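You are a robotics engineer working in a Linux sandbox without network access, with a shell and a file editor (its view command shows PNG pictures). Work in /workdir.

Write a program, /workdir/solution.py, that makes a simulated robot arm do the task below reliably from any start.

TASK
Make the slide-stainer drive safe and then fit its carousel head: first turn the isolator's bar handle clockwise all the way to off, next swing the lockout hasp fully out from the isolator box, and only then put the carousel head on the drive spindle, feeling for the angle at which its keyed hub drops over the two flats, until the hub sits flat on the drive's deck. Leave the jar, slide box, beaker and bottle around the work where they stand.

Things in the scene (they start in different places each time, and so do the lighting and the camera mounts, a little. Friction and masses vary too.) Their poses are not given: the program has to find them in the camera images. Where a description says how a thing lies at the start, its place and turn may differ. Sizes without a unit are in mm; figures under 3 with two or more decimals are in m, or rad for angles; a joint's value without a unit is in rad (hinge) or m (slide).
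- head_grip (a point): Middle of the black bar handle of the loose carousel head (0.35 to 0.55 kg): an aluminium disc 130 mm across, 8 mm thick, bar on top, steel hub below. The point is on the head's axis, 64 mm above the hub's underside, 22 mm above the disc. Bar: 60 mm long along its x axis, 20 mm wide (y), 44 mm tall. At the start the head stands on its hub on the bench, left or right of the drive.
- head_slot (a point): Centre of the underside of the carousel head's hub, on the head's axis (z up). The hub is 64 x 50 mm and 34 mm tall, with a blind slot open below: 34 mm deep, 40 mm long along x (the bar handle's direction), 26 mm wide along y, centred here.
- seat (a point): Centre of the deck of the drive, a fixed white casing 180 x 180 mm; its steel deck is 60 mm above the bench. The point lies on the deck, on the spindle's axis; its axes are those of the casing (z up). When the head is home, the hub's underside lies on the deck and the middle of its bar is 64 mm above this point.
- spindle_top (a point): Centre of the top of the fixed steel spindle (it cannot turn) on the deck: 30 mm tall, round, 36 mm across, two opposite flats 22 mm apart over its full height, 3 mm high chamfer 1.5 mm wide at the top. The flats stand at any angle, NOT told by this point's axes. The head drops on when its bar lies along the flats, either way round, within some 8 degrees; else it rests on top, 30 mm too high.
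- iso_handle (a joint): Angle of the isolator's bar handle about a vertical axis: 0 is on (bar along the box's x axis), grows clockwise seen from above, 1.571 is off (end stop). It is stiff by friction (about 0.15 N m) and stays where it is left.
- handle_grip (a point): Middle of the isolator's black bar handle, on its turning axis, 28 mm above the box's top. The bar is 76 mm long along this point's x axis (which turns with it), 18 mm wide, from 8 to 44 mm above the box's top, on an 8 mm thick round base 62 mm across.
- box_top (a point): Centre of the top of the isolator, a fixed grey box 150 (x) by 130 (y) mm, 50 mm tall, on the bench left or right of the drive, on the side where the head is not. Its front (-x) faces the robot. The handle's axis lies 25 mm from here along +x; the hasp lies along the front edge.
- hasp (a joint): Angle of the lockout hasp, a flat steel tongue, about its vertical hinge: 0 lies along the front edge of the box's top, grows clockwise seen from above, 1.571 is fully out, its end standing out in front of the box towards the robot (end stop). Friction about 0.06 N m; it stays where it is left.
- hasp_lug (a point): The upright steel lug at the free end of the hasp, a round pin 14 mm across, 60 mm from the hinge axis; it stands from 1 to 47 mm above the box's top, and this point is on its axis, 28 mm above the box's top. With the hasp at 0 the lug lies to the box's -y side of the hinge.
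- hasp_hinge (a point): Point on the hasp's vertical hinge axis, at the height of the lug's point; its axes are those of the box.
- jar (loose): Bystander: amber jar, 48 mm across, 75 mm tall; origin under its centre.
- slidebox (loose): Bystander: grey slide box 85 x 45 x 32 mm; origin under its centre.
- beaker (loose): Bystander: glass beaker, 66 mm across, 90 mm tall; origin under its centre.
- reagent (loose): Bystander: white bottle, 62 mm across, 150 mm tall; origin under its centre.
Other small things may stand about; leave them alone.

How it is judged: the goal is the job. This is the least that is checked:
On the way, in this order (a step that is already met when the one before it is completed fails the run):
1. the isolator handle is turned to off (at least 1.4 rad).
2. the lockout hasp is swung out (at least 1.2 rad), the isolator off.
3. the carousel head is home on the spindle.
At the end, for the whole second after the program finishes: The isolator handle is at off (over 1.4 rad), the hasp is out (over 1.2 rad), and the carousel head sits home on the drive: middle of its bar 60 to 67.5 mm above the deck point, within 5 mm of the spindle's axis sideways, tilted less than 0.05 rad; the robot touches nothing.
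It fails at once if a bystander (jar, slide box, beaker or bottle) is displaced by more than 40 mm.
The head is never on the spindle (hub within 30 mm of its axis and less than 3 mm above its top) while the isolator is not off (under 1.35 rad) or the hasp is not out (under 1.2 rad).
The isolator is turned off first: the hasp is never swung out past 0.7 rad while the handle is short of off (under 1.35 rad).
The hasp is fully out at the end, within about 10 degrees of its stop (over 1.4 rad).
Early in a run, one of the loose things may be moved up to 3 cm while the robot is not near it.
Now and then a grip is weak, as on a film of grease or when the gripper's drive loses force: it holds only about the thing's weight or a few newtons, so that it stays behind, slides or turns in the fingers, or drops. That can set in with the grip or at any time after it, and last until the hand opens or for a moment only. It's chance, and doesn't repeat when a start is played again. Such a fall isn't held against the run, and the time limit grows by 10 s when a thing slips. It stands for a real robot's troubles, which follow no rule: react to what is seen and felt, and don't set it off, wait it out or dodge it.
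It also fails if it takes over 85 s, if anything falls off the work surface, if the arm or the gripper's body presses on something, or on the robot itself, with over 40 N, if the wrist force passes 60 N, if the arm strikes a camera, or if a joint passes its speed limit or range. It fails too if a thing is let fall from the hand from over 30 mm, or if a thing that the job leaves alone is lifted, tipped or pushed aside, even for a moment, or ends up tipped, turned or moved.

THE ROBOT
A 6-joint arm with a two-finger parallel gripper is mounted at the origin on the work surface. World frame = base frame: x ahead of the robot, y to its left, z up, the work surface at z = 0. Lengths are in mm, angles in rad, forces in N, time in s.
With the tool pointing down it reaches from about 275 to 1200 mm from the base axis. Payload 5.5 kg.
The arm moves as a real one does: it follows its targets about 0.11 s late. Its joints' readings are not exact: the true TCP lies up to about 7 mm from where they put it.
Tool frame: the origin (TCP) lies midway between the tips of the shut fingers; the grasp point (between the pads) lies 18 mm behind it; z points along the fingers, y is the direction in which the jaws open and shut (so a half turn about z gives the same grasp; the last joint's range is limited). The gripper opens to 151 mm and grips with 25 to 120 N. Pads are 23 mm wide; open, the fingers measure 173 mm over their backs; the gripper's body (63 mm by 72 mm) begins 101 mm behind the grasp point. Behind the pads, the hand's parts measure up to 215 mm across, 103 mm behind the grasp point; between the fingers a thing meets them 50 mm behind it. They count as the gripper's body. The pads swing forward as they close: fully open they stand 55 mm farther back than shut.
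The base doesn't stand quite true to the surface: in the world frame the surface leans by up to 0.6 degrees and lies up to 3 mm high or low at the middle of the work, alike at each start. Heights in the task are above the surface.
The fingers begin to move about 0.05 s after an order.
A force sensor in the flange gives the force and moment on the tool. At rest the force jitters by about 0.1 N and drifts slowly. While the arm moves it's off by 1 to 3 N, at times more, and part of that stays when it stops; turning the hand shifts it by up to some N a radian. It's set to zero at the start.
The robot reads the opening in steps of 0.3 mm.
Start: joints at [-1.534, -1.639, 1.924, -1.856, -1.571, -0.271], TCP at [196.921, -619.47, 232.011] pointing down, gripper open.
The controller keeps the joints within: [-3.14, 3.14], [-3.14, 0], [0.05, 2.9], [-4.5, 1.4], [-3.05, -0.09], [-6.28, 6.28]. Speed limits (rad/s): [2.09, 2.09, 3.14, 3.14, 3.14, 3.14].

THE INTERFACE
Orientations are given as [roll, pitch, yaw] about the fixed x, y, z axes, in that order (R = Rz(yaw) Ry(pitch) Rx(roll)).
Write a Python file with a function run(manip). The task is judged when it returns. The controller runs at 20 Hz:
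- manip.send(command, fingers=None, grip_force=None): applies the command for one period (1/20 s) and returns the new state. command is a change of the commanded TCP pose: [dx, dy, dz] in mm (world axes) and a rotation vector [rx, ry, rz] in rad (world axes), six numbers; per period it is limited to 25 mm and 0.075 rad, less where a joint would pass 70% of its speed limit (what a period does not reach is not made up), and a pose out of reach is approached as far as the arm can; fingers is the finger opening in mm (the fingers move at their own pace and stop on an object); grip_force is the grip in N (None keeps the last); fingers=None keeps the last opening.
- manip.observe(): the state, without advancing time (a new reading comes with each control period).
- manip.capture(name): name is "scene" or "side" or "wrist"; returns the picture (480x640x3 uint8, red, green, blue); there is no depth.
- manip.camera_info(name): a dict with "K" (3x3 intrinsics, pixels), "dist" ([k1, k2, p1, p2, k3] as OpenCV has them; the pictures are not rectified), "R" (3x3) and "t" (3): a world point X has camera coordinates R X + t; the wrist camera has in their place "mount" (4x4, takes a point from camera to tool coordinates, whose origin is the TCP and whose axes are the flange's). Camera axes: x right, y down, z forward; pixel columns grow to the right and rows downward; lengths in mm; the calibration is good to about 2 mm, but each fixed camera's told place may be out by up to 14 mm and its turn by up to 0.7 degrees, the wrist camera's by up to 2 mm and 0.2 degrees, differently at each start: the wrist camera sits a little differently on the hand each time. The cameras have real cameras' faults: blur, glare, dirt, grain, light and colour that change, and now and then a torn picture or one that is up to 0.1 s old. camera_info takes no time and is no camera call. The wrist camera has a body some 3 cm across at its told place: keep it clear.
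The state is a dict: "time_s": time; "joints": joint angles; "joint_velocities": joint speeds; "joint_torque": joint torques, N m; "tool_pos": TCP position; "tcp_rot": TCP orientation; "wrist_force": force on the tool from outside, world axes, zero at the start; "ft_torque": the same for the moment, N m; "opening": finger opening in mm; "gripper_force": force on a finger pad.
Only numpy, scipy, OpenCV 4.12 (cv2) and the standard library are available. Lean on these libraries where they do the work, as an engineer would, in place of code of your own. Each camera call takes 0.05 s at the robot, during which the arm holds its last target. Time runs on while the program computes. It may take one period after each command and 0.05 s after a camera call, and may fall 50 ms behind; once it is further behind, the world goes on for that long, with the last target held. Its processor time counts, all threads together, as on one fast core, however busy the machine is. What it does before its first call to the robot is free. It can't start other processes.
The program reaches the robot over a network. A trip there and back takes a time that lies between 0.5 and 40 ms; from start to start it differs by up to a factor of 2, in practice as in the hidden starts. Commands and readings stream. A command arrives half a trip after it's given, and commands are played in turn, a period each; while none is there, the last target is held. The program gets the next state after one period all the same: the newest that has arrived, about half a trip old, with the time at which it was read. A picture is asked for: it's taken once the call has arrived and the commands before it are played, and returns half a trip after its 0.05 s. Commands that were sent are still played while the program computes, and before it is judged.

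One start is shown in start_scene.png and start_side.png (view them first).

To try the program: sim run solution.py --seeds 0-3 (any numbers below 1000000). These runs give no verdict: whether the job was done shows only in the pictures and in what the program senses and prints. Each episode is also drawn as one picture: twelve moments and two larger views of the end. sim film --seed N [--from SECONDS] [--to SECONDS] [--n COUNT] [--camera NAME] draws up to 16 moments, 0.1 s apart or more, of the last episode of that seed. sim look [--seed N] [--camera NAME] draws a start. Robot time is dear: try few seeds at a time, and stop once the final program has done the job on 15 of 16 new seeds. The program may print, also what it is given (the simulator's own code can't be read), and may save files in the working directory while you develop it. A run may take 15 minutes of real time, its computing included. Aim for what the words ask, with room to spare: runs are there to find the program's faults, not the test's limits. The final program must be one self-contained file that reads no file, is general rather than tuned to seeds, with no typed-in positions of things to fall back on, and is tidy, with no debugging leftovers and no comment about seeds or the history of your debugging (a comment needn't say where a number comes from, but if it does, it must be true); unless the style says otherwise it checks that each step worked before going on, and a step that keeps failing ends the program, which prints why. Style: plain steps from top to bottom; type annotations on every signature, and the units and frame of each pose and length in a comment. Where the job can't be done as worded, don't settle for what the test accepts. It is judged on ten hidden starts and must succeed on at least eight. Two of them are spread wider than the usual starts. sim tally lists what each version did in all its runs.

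View /workdir/start_scene.png

View /workdir/start_side.png

```bash
cd /workdir; ls -la; sim --help; sim run --help; sim look --help; sim film --help; nproc; python3 -V
```

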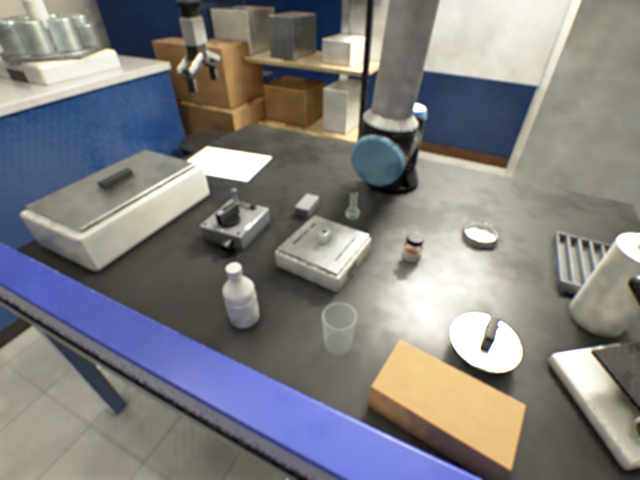

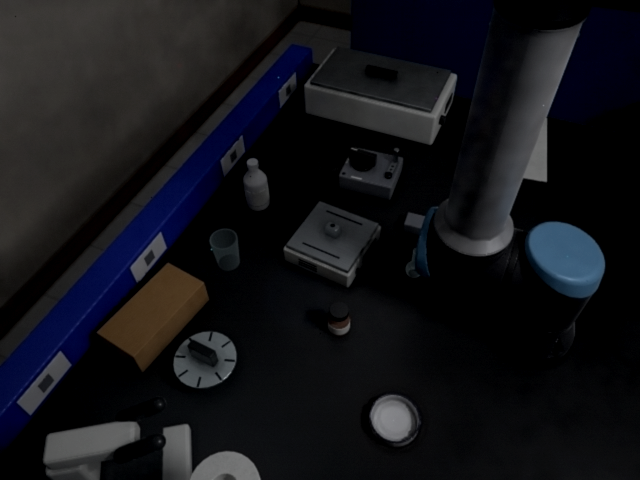

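```text
total 684
drwxr-xr-x  3 agent agent   4096 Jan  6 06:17 .
drwxr-xr-x 23 root  root    4096 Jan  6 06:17 ..
drwxr-xr-x  2 agent agent   4096 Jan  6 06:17 pics
-rw-r--r--  1 agent agent 403027 Jan  1  1970 start_scene.png
-rw-r--r--  1 agent agent 280082 Jan  1  1970 start_side.png
usage: sim [-h] {run,look,film,tally} ...

positional arguments:
  {run,look,film,tally}

options:
  -h, --help            show this help message and exit
usage: sim run [-h] [--seeds SEEDS] [--film] program

positional arguments:
  program

options:
  -h, --help     show this help message and exit
  --seeds SEEDS
  --film
usage: sim look [-h] [--seed SEED] [--camera CAMERA]

options:
  -h, --help       show this help message and exit
  --seed SEED
  --camera CAMERA
usage: sim film [-h] [--seed SEED] [--from START] [--to STOP] [--n N]
                [--camera CAMERA]

options:
  -h, --help       show this help message and exit
  --seed SEED
  --from START
  --to STOP
  --n N
  --camera CAMERA
4
Python 3.13.15
```

```bash
cd /workdir; for s in 1 2 3 4 5 6; do sim look --seed $s; done; sim look --seed 1 --camera wrist; ls pics; sim tally
```

```text
picture: /workdir/pics/look_1.png
picture: /workdir/pics/look_2.png
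picture: /workdir/pics/look_3.png
picture: /workdir/pics/look_4.png
picture: /workdir/pics/look_5.png
picture: /workdir/pics/look_6.png
picture: /workdir/pics/look_7.png
look_1.png
look_2.png
look_3.png
look_4.png
look_5.png
look_6.png
look_7.png
no runs yet
```

```bash
cd /workdir; python3 -c "
import cv2,numpy as np
ims=[cv2.imread(f'pics/look_{i}.png') for i in range(1,8)]
print([i.shape for i in ims])
cv2.imwrite('m.png',np.vstack([np.hstack(ims[0:3]),np.hstack(ims[3:6])]))
"
```

View /workdir/m.png

View /workdir/pics/look_7.png

```text
[(480, 640, 3), (480, 640, 3), (480, 640, 3), (480, 640, 3), (480, 640, 3), (480, 640, 3), (480, 640, 3)]
```

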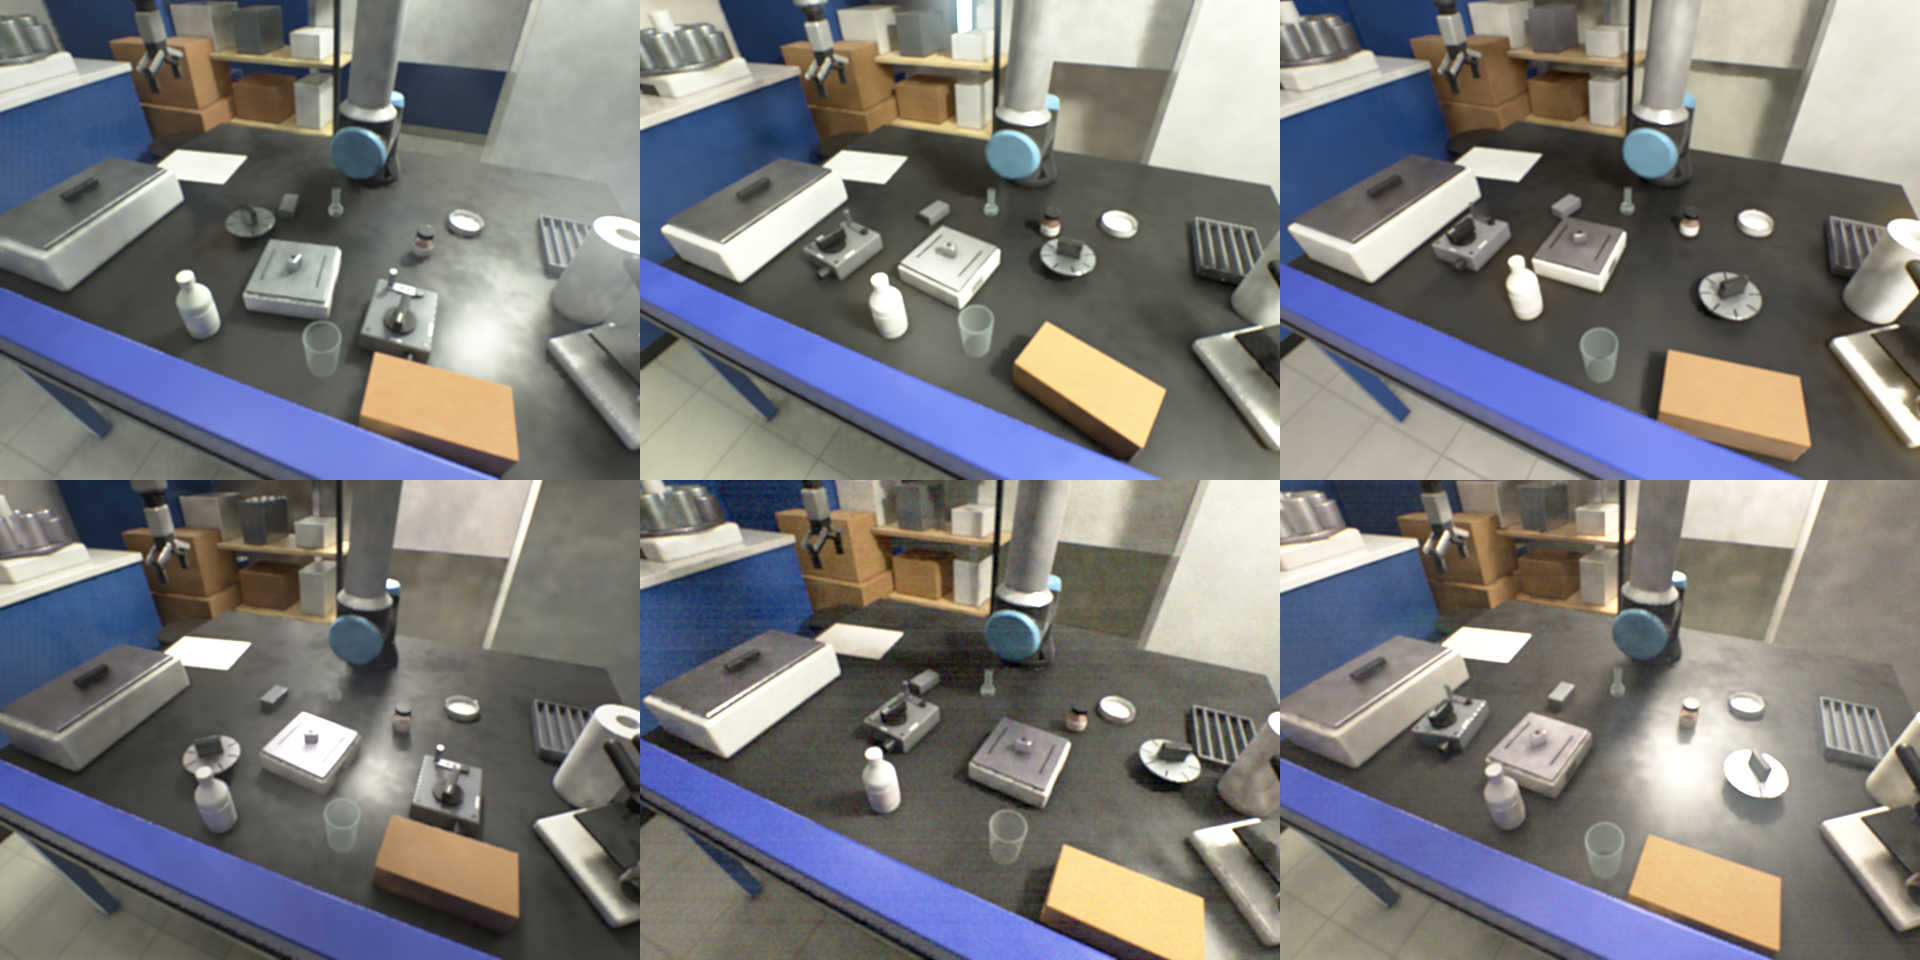

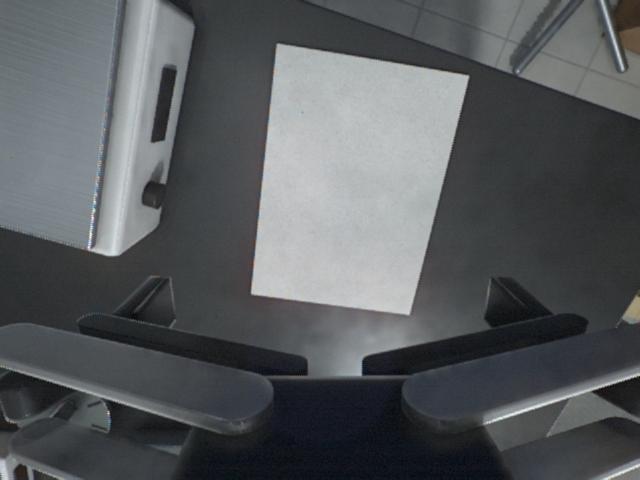

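```bash
cd /workdir; cat > p0.py <<'E'
import numpy as np
def run(m):
    np.set_printoptions(precision=4,suppress=True)
    print(m.observe())
    for n in ("scene","side","wrist"): print(n,m.camera_info(n))
E
sim run p0.py --seeds 1
```

```text
seed 1: ran (1.3 s)
  peaks (forces smoothed over 0.04 s; joint_speed as a share of its limit): {'wrist_N': 0.03, 'joint_speed': 0.0}
  printed:
    {'time_s': 0.0, 'joints': array([-1.534 , -1.6387,  1.9242, -1.8563, -1.5708, -0.271 ]), 'joint_velocities': array([-0.0003,  0.0005, -0.0023,  0.0002,  0.0022,  0.0024]), 'joint_torque': array([ -0.1116, -40.8107, -47.1276,  -4.5167,  -0.0123,   0.0111]), 'tool_pos': array([ 196.9266, -619.474 ,  232.0023]), 'tcp_rot': array([-3.1416, -0.    , -1.263 ]), 'wrist_force': array([0., 0., 0.]), 'ft_torque': array([0.0105, 0.007 , 0.0039]), 'gripper_force': 0.0, 'opening': 150.688}
    scene {'K': array([[334.    ,   0.    , 330.6429],
           [  0.    , 334.    , 248.0714],
           [  0.    ,   0.    ,   1.    ]]), 'dist': array([-0.0295,  0.    ,  0.    ,  0.    ,  0.    ]), 'R': array([[-0.3452,  0.9385,  0.0041],
           [ 0.6162,  0.2299, -0.7533],
           [-0.7079, -0.2575, -0.6577]]), 't': array([ 152.6311, -273.5423, 1175.6185])}
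    side {'K': array([[537.59,   0.  , 319.5 ],
           [  0.  , 537.59, 239.5 ],
           [  0.  ,   0.  ,   1.  ]]), 'dist': array([0., 0., 0., 0., 0.]), 'R': array([[-0.9026, -0.4302, -0.015 ],
           [-0.3082,  0.6704, -0.675 ],
           [ 0.3004, -0.6046, -0.7377]]), 't': array([ 471.0571,  198.8695, 1189.1047])}
    wrist {'K': array([[389.89,   0.  , 322.25],
           [  0.  , 389.47, 238.93],
           [  0.  ,   0.  ,   1.  ]]), 'dist': array([-0.055 ,  0.063 , -0.001 ,  0.0001, -0.0207]), 'mount': array([[   0.0013,   -0.9487,   -0.3161,   85.2939],
           [   1.    ,    0.0014,   -0.    ,   -4.6472],
           [   0.0005,   -0.3161,    0.9487, -223.0116],
           [   0.    ,    0.    ,    0.    ,    1.    ]])}
1 run
```

```bash
cd /workdir; mkdir -p data; cat > p1.py <<'E'
import numpy as np, pickle, time, os
from scipy.spatial.transform import Rotation as Ro
def run(m):
    np.set_printoptions(precision=3,suppress=True)
    def Rm(s): return Ro.from_euler('xyz',s['tcp_rot'])
    def go(p,yaw,v=350,w=1.2):
        for k in range(2):
            s=m.observe(); d=np.array(p)-s['tool_pos']; r=(Ro.from_euler('xyz',[np.pi,0,yaw])*Rm(s).inv()).as_rotvec()
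            if k and np.linalg.norm(d)<2: break
            n=int(max(np.linalg.norm(d)/v,np.linalg.norm(r)/w)*1.5*20)+4
            u=np.linspace(0,1,n+1); u=np.diff(3*u*u-2*u**3)
            for a in u: m.send(np.r_[d*a,r*a])
            for i in range(8):
                s=m.send(np.zeros(6))
                if tag: print(s['time_s'],s['tool_pos']-p,s['wrist_force'])
    out=[]; tag=False
    def snap(n='wrist'):
        im=m.capture(n); out.append((n,im,m.observe(),m.camera_info(n)))
    snap('scene');snap('side')
    go([350,-450,400],-0.8)
    go([560,0,400],0); snap()
    go([540,-260,190],0); snap()
    go([550,0,170],0); snap()
    go([540,260,190],0); snap()
    print(m.observe())
    i=0
    while os.path.exists(f'data/a{i}.pk'): i+=1
    pickle.dump(out,open(f'data/a{i}.pk','wb')); print(i)
E
sim run p1.py --seeds 1-2; sim run p1.py --seeds 5-6; ls data
```

```text
seed 1: ran (11.58 s)
  peaks (forces smoothed over 0.04 s; joint_speed as a share of its limit): {'wrist_N': 1.42, 'joint_speed': 0.31}
  printed:
    {'time_s': 10.2833, 'joints': array([ 0.154, -1.705,  2.06 , -1.926, -1.571,  0.154]), 'joint_velocities': array([-0.003, -0.   , -0.001,  0.   ,  0.   , -0.001]), 'joint_torque': array([  0.291, -33.509, -46.114,  -4.514,   0.012,  -0.012]), 'tool_pos': array([539.974, 259.988, 189.967]), 'tcp_rot': array([-3.142,  0.   , -0.   ]), 'wrist_force': array([ 1.822,  4.575, -0.289]), 'ft_torque': array([ 0.045, -0.011,  0.084]), 'gripper_force': 0.0, 'opening': 150.688}
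    0
seed 2: ran (11.57 s)
  peaks (forces smoothed over 0.04 s; joint_speed as a share of its limit): {'wrist_N': 1.42, 'joint_speed': 0.31}
  printed:
    {'time_s': 10.2667, 'joints': array([ 0.154, -1.705,  2.06 , -1.926, -1.571,  0.154]), 'joint_velocities': array([-0.003,  0.001, -0.001, -0.001,  0.002, -0.001]), 'joint_torque': array([  0.3  , -33.487, -46.114,  -4.51 ,   0.015,  -0.011]), 'tool_pos': array([540.02 , 259.971, 190.008]), 'tcp_rot': array([ 3.142, -0.   ,  0.   ]), 'wrist_force': array([-0.135,  0.995, -0.365]), 'ft_torque': array([ 0.018, -0.009, -0.006]), 'gripper_force': 0.0, 'opening': 150.688}
    1
seed 1 drawn, picture: /workdir/pics/film_3_1.png
seed 2 drawn, picture: /workdir/pics/film_3_2.png
2 run
seed 5: ran (11.58 s)
  peaks (forces smoothed over 0.04 s; joint_speed as a share of its limit): {'wrist_N': 1.42, 'joint_speed': 0.31}
  printed:
    {'time_s': 10.2833, 'joints': array([ 0.154, -1.705,  2.06 , -1.926, -1.571,  0.154]), 'joint_velocities': array([-0.002,  0.   , -0.001, -0.002,  0.001, -0.001]), 'joint_torque': array([  0.306, -33.501, -46.112,  -4.497,   0.022,   0.019]), 'tool_pos': array([539.961, 259.984, 189.959]), 'tcp_rot': array([-3.142,  0.   , -0.   ]), 'wrist_force': array([-1.094, -3.471, -0.279]), 'ft_torque': array([-0.193,  0.061,  0.115]), 'gripper_force': 0.0, 'opening': 150.688}
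    2
seed 6: ran (11.55 s)
  peaks (forces smoothed over 0.04 s; joint_speed as a share of its limit): {'wrist_N': 1.42, 'joint_speed': 0.31}
  printed:
    {'time_s': 10.25, 'joints': array([ 0.154, -1.705,  2.06 , -1.926, -1.571,  0.154]), 'joint_velocities': array([ 0.001,  0.002,  0.   ,  0.002,  0.001, -0.002]), 'joint_torque': array([  0.291, -33.531, -46.109,  -4.502,   0.015,  -0.026]), 'tool_pos': array([539.988, 260.013, 189.978]), 'tcp_rot': array([-3.142,  0.   ,  0.   ]), 'wrist_force': array([-4.917, -1.009,  0.018]), 'ft_torque': array([-0.004,  0.141, -0.109]), 'gripper_force': 0.0, 'opening': 150.688}
    3
seed 5 drawn, picture: /workdir/pics/film_5_5.png
seed 6 drawn, picture: /workdir/pics/film_5_6.png
2 run
a0.pk
a1.pk
a2.pk
a3.pk
```

```bash
cd /workdir; python3 -c "
import cv2,numpy as np,pickle
for k in (0,2):
  rows=[]
  for i in (k,k+1):
    d=pickle.load(open(f'data/a{i}.pk','rb'))
    ims=[x[1][:,:,::-1] for x in d[2:]]
    rows+= [np.hstack(ims[:2]),np.hstack(ims[2:])]
  cv2.imwrite(f'm{k}.png',np.vstack(rows))
"
```

View /workdir/m0.png

View /workdir/m2.png

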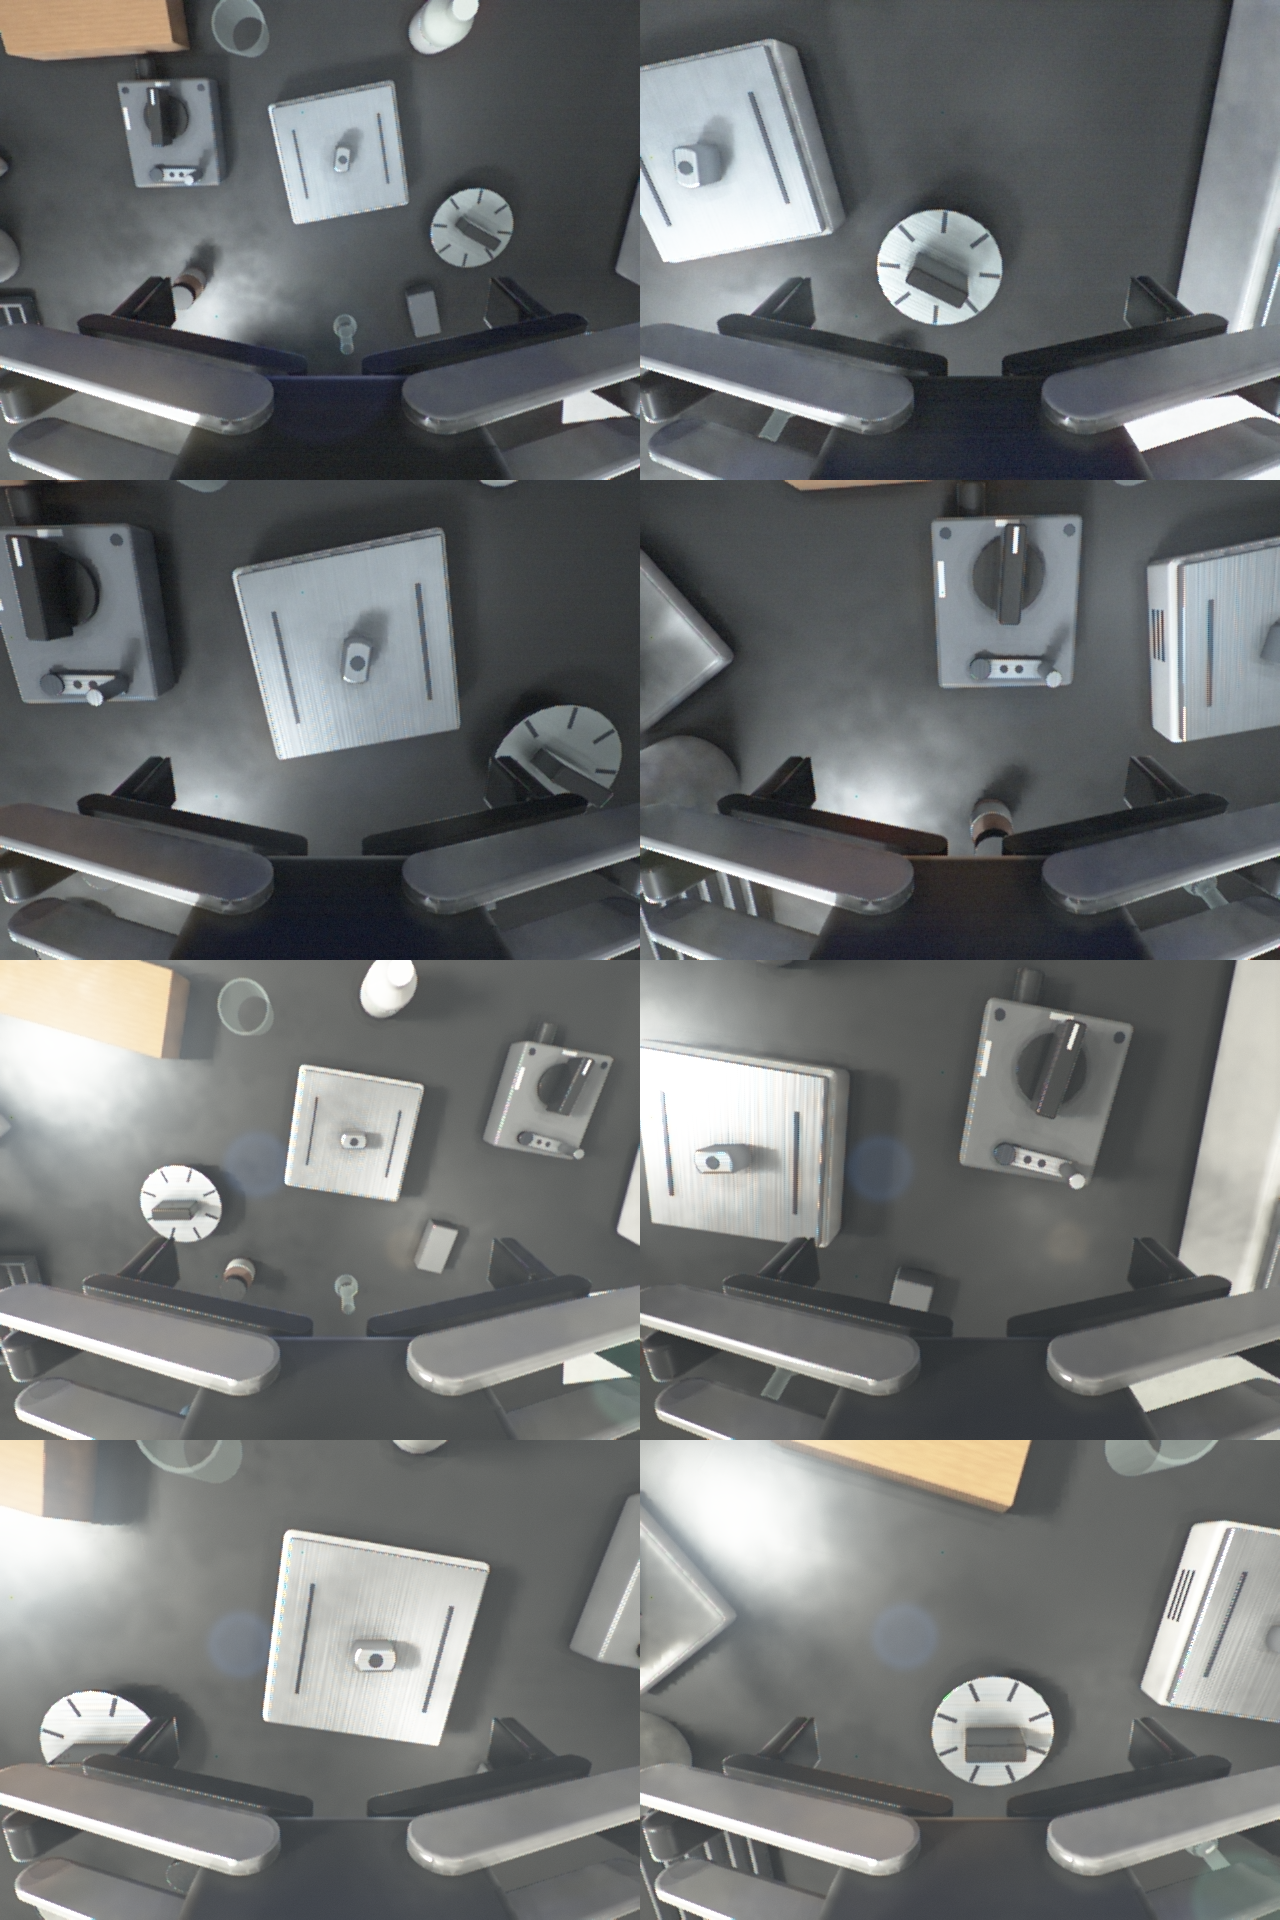

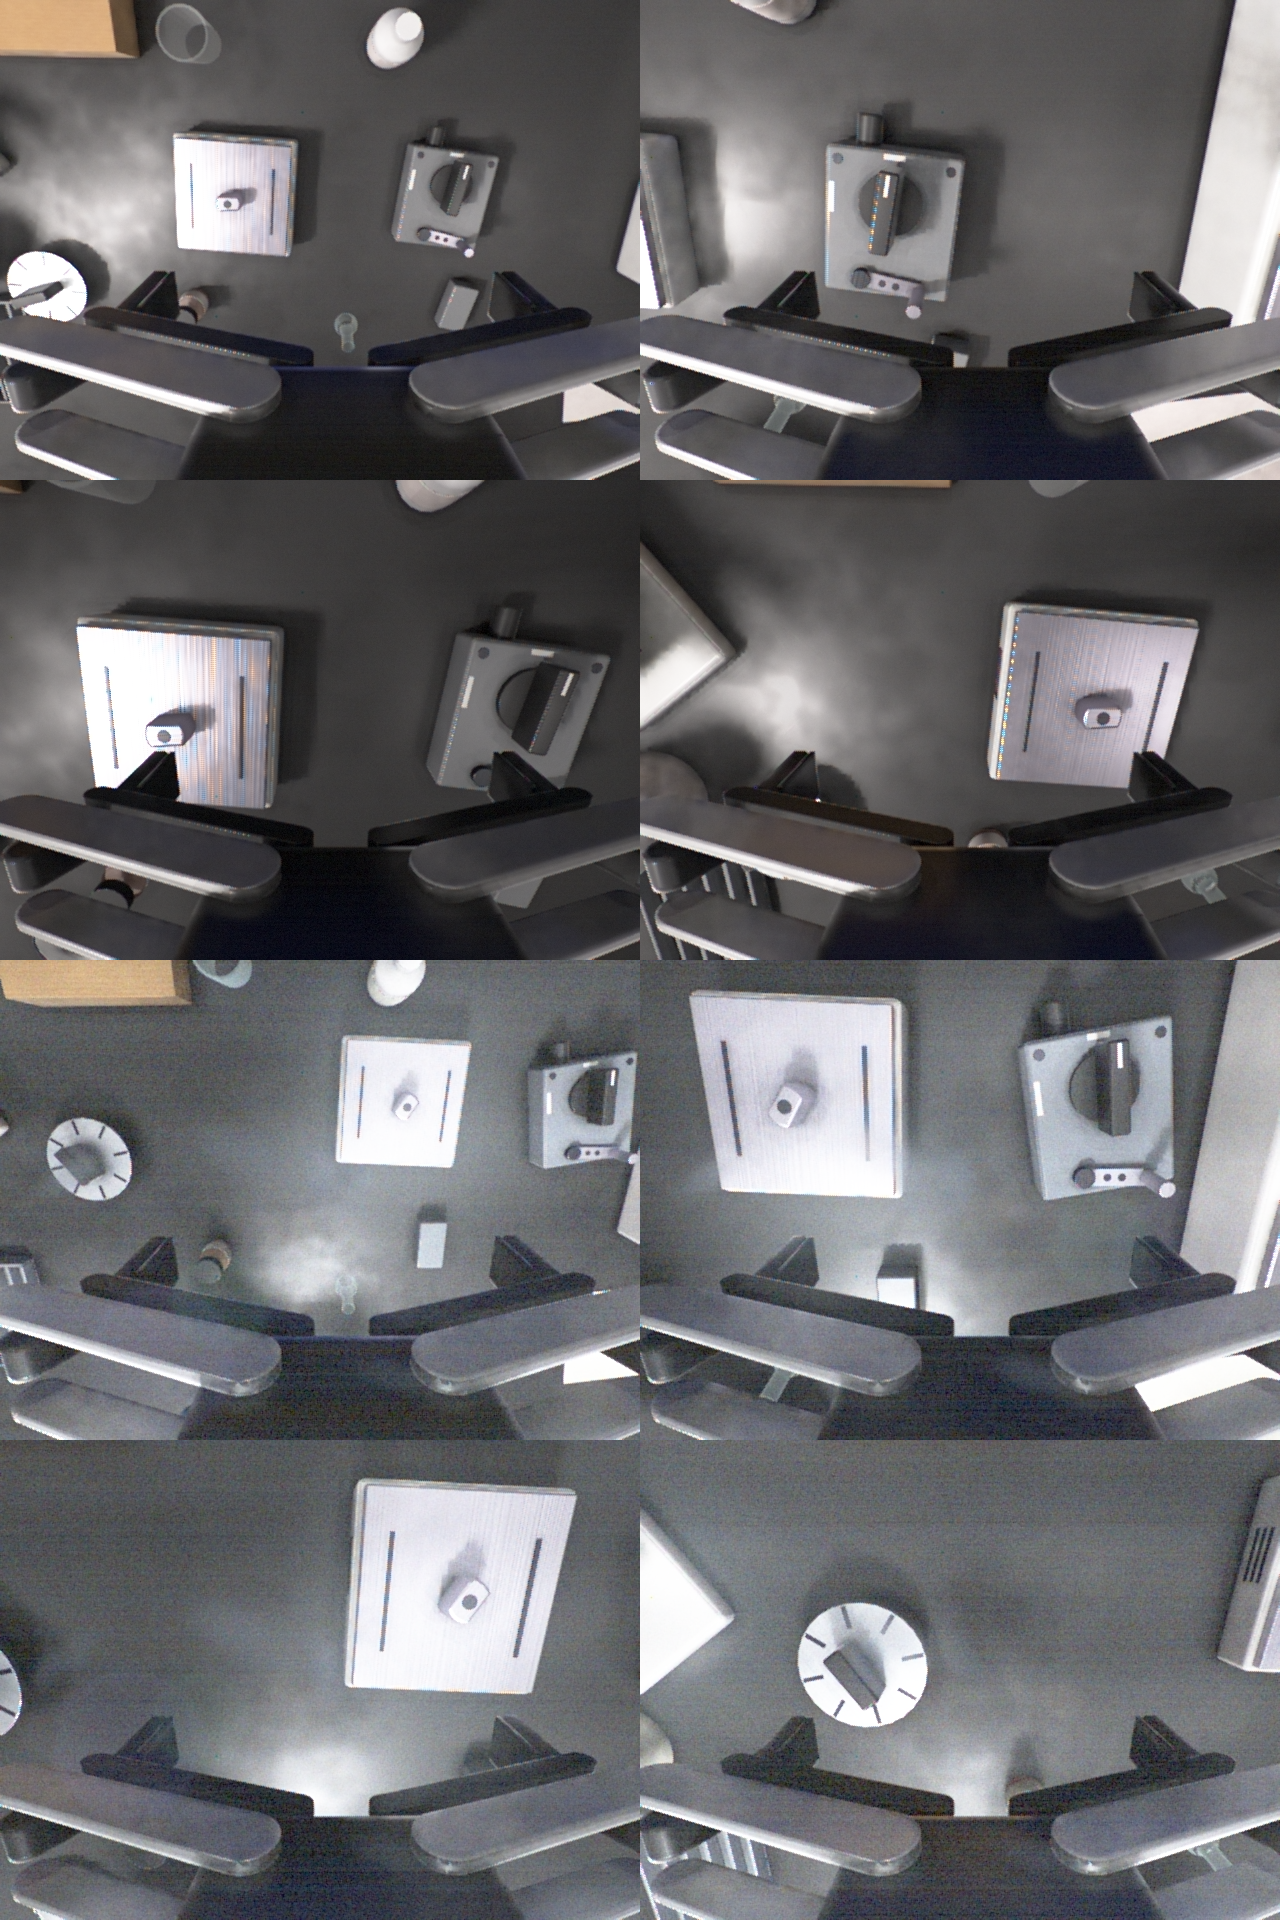

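```bash
cd /workdir; cat > u.py <<'E'
import cv2,numpy as np,pickle
from scipy.spatial.transform import Rotation as Ro
def cam(e):
    n,im,s,ci=e
    T=np.eye(4);T[:3,:3]=Ro.from_euler('xyz',s['tcp_rot']).as_matrix();T[:3,3]=s['tool_pos']
    return np.linalg.inv(T@ci['mount'])
def rect(e,c,z,yaw=0,half=100,res=.25):
    W=cam(e);ci=e[3]
    g=np.arange(half,-half,-res)
    X,Y=np.meshgrid(g,g,indexing='ij')
    P=np.stack([c[0]+X*np.cos(yaw)-Y*np.sin(yaw),c[1]+X*np.sin(yaw)+Y*np.cos(yaw),0*X+z],-1).reshape(-1,3)
    uv=cv2.projectPoints(P,cv2.Rodrigues(W[:3,:3])[0],W[:3,3],ci['K'],ci['dist'])[0].reshape(len(g),len(g),2).astype('f4')
    return cv2.remap(e[1][:,:,::-1].copy(),uv,None,cv2.INTER_CUBIC)
def back(e,uv,z):
    T=np.linalg.inv(cam(e));ci=e[3]
    d=T[:3,:3]@np.r_[cv2.undistortPoints(np.array([[uv]],'f8'),ci['K'],ci['dist']).ravel(),1]
    return T[:3,3]+d*(z-T[2,3])/d[2]
def grid(im,step=40):
    im=im.copy()
    for i in range(0,im.shape[0],step):
        for j in range(0,im.shape[1],step): cv2.circle(im,(j,i),1,(0,0,255),-1)
    cv2.drawMarker(im,(im.shape[1]//2,im.shape[0]//2),(0,255,0));return im
D=lambda i:pickle.load(open(f'data/a{i}.pk','rb'))
E
python3 -c "
from u import *
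d=D(0)
c=back(d[4],(357,182),90);print(c)
a=rect(d[4],c,60,0.2);
c=back(d[5],(368,95),58);print(c)
b=rect(d[5],c-[25,0,0],50,0.02)
d=D(1)
c=back(d[5],(353,290),42);print(c)
e=rect(d[5],c,42,0.0)
d=D(2)
c=back(d[3],(250,203),58);print(c)
f=rect(d[3],c-[25,-2,0],50,-0.08)
cv2.imwrite('m.png',np.vstack([np.hstack([grid(a),grid(b)]),np.hstack([grid(e),grid(f)])]))
"
```

View /workdir/m.png

```text
[581.34375038 -22.44038843  90.        ]
[637.47698742 225.50662145  58.        ]
[445.12193939 232.24030981  42.        ]
[ 542.25313625 -187.86965332   58.        ]
```

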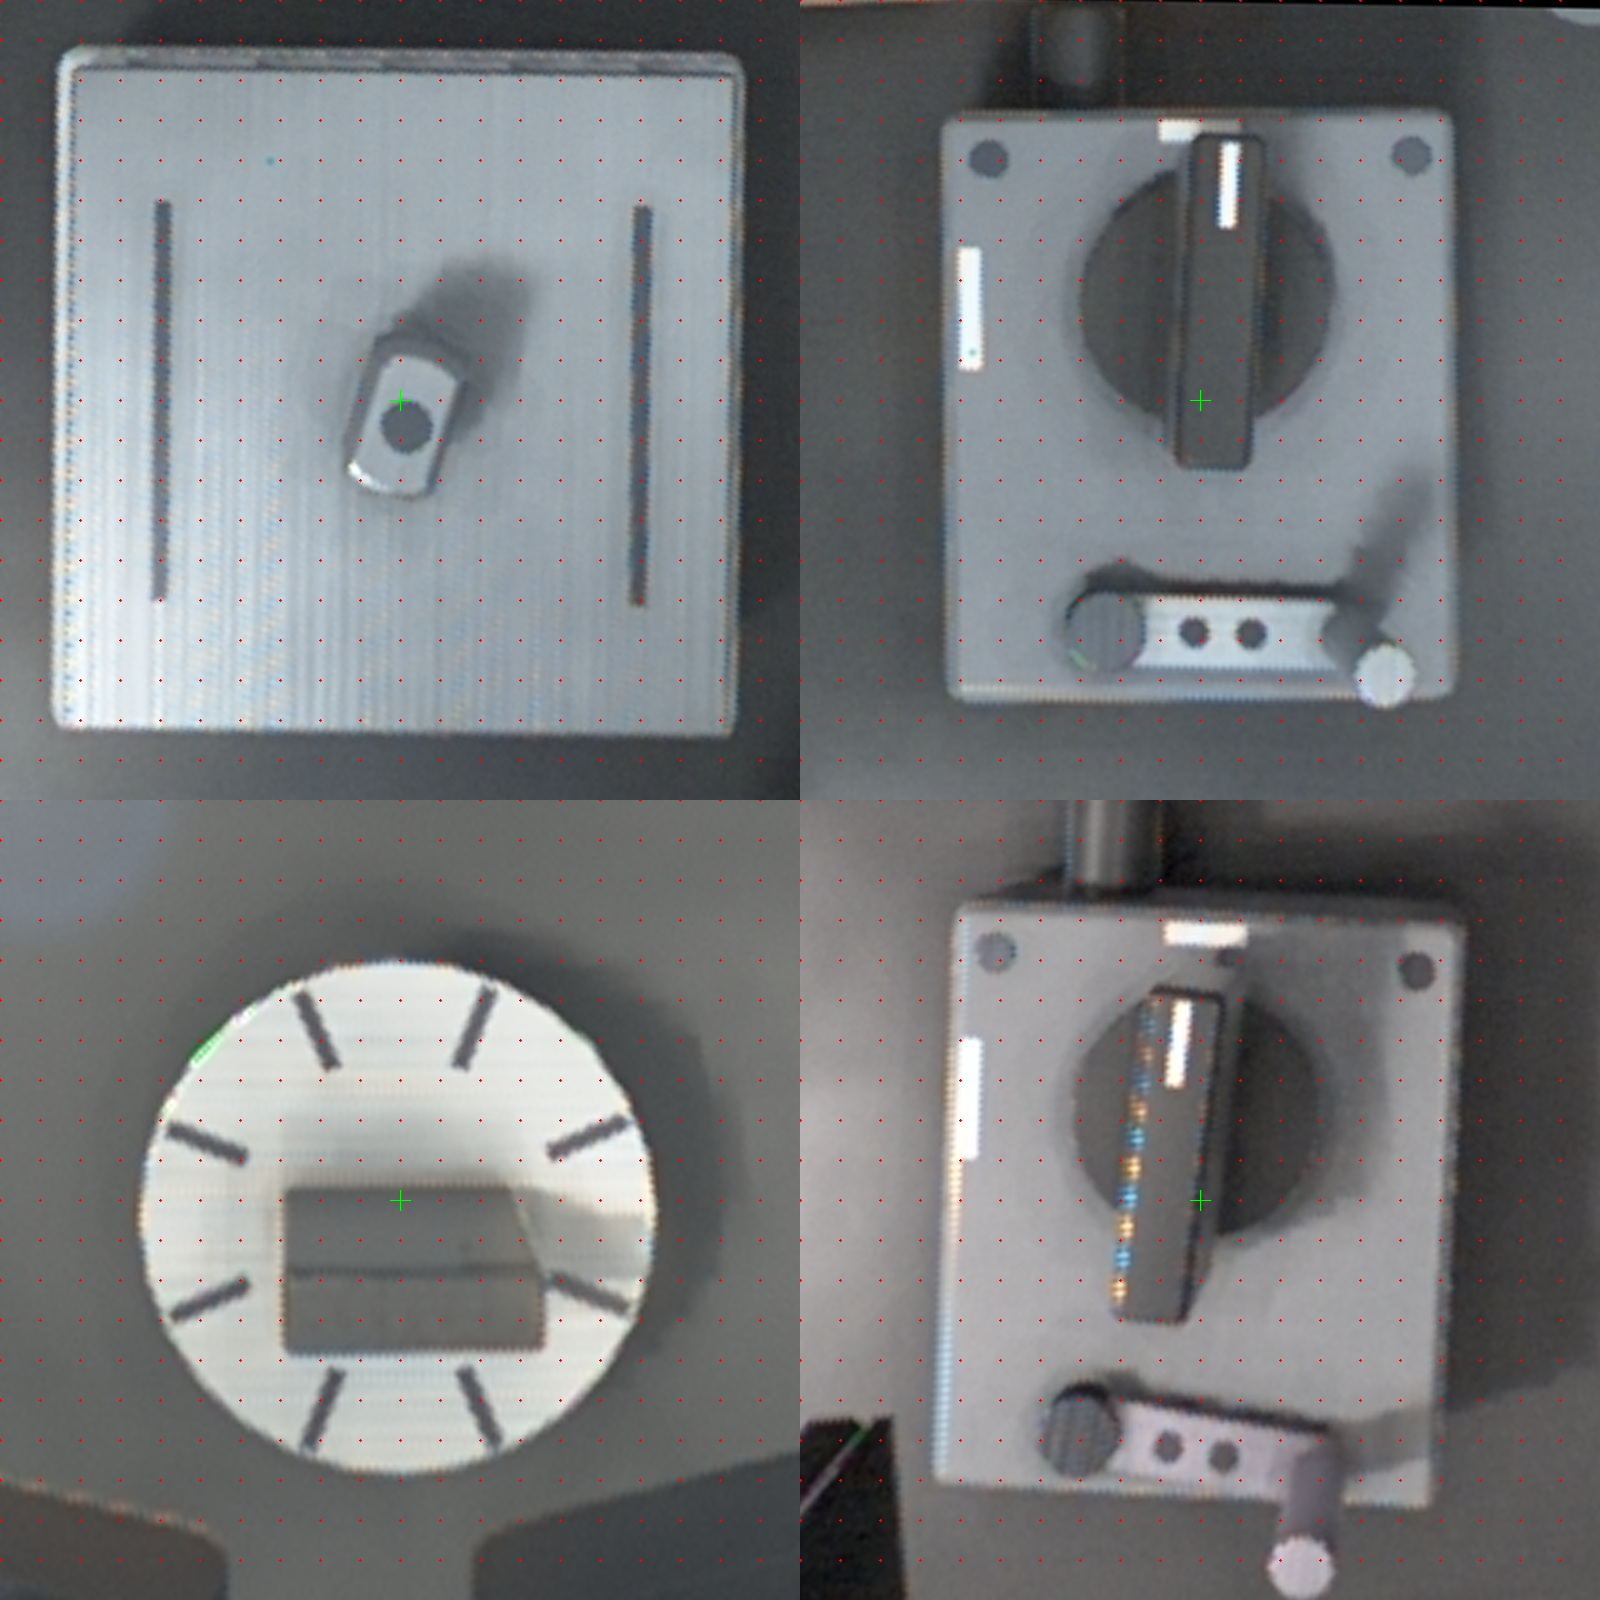

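```bash
cd /workdir; for s in $(seq 10 33); do sim look --seed $s --camera side; done > looks.txt; python3 -c "
import cv2,numpy as np
fs=[l.split()[-1] for l in open('looks.txt')]
ims=[cv2.imread(f) for f in fs]
ims=[cv2.resize((255*(i/255.)**.55).astype('u1')[:,:560],(420,360)) for i in ims]
cv2.imwrite('m.png',np.vstack([np.hstack(ims[i:i+4]) for i in range(0,24,4)]))
"
```

View /workdir/m.png

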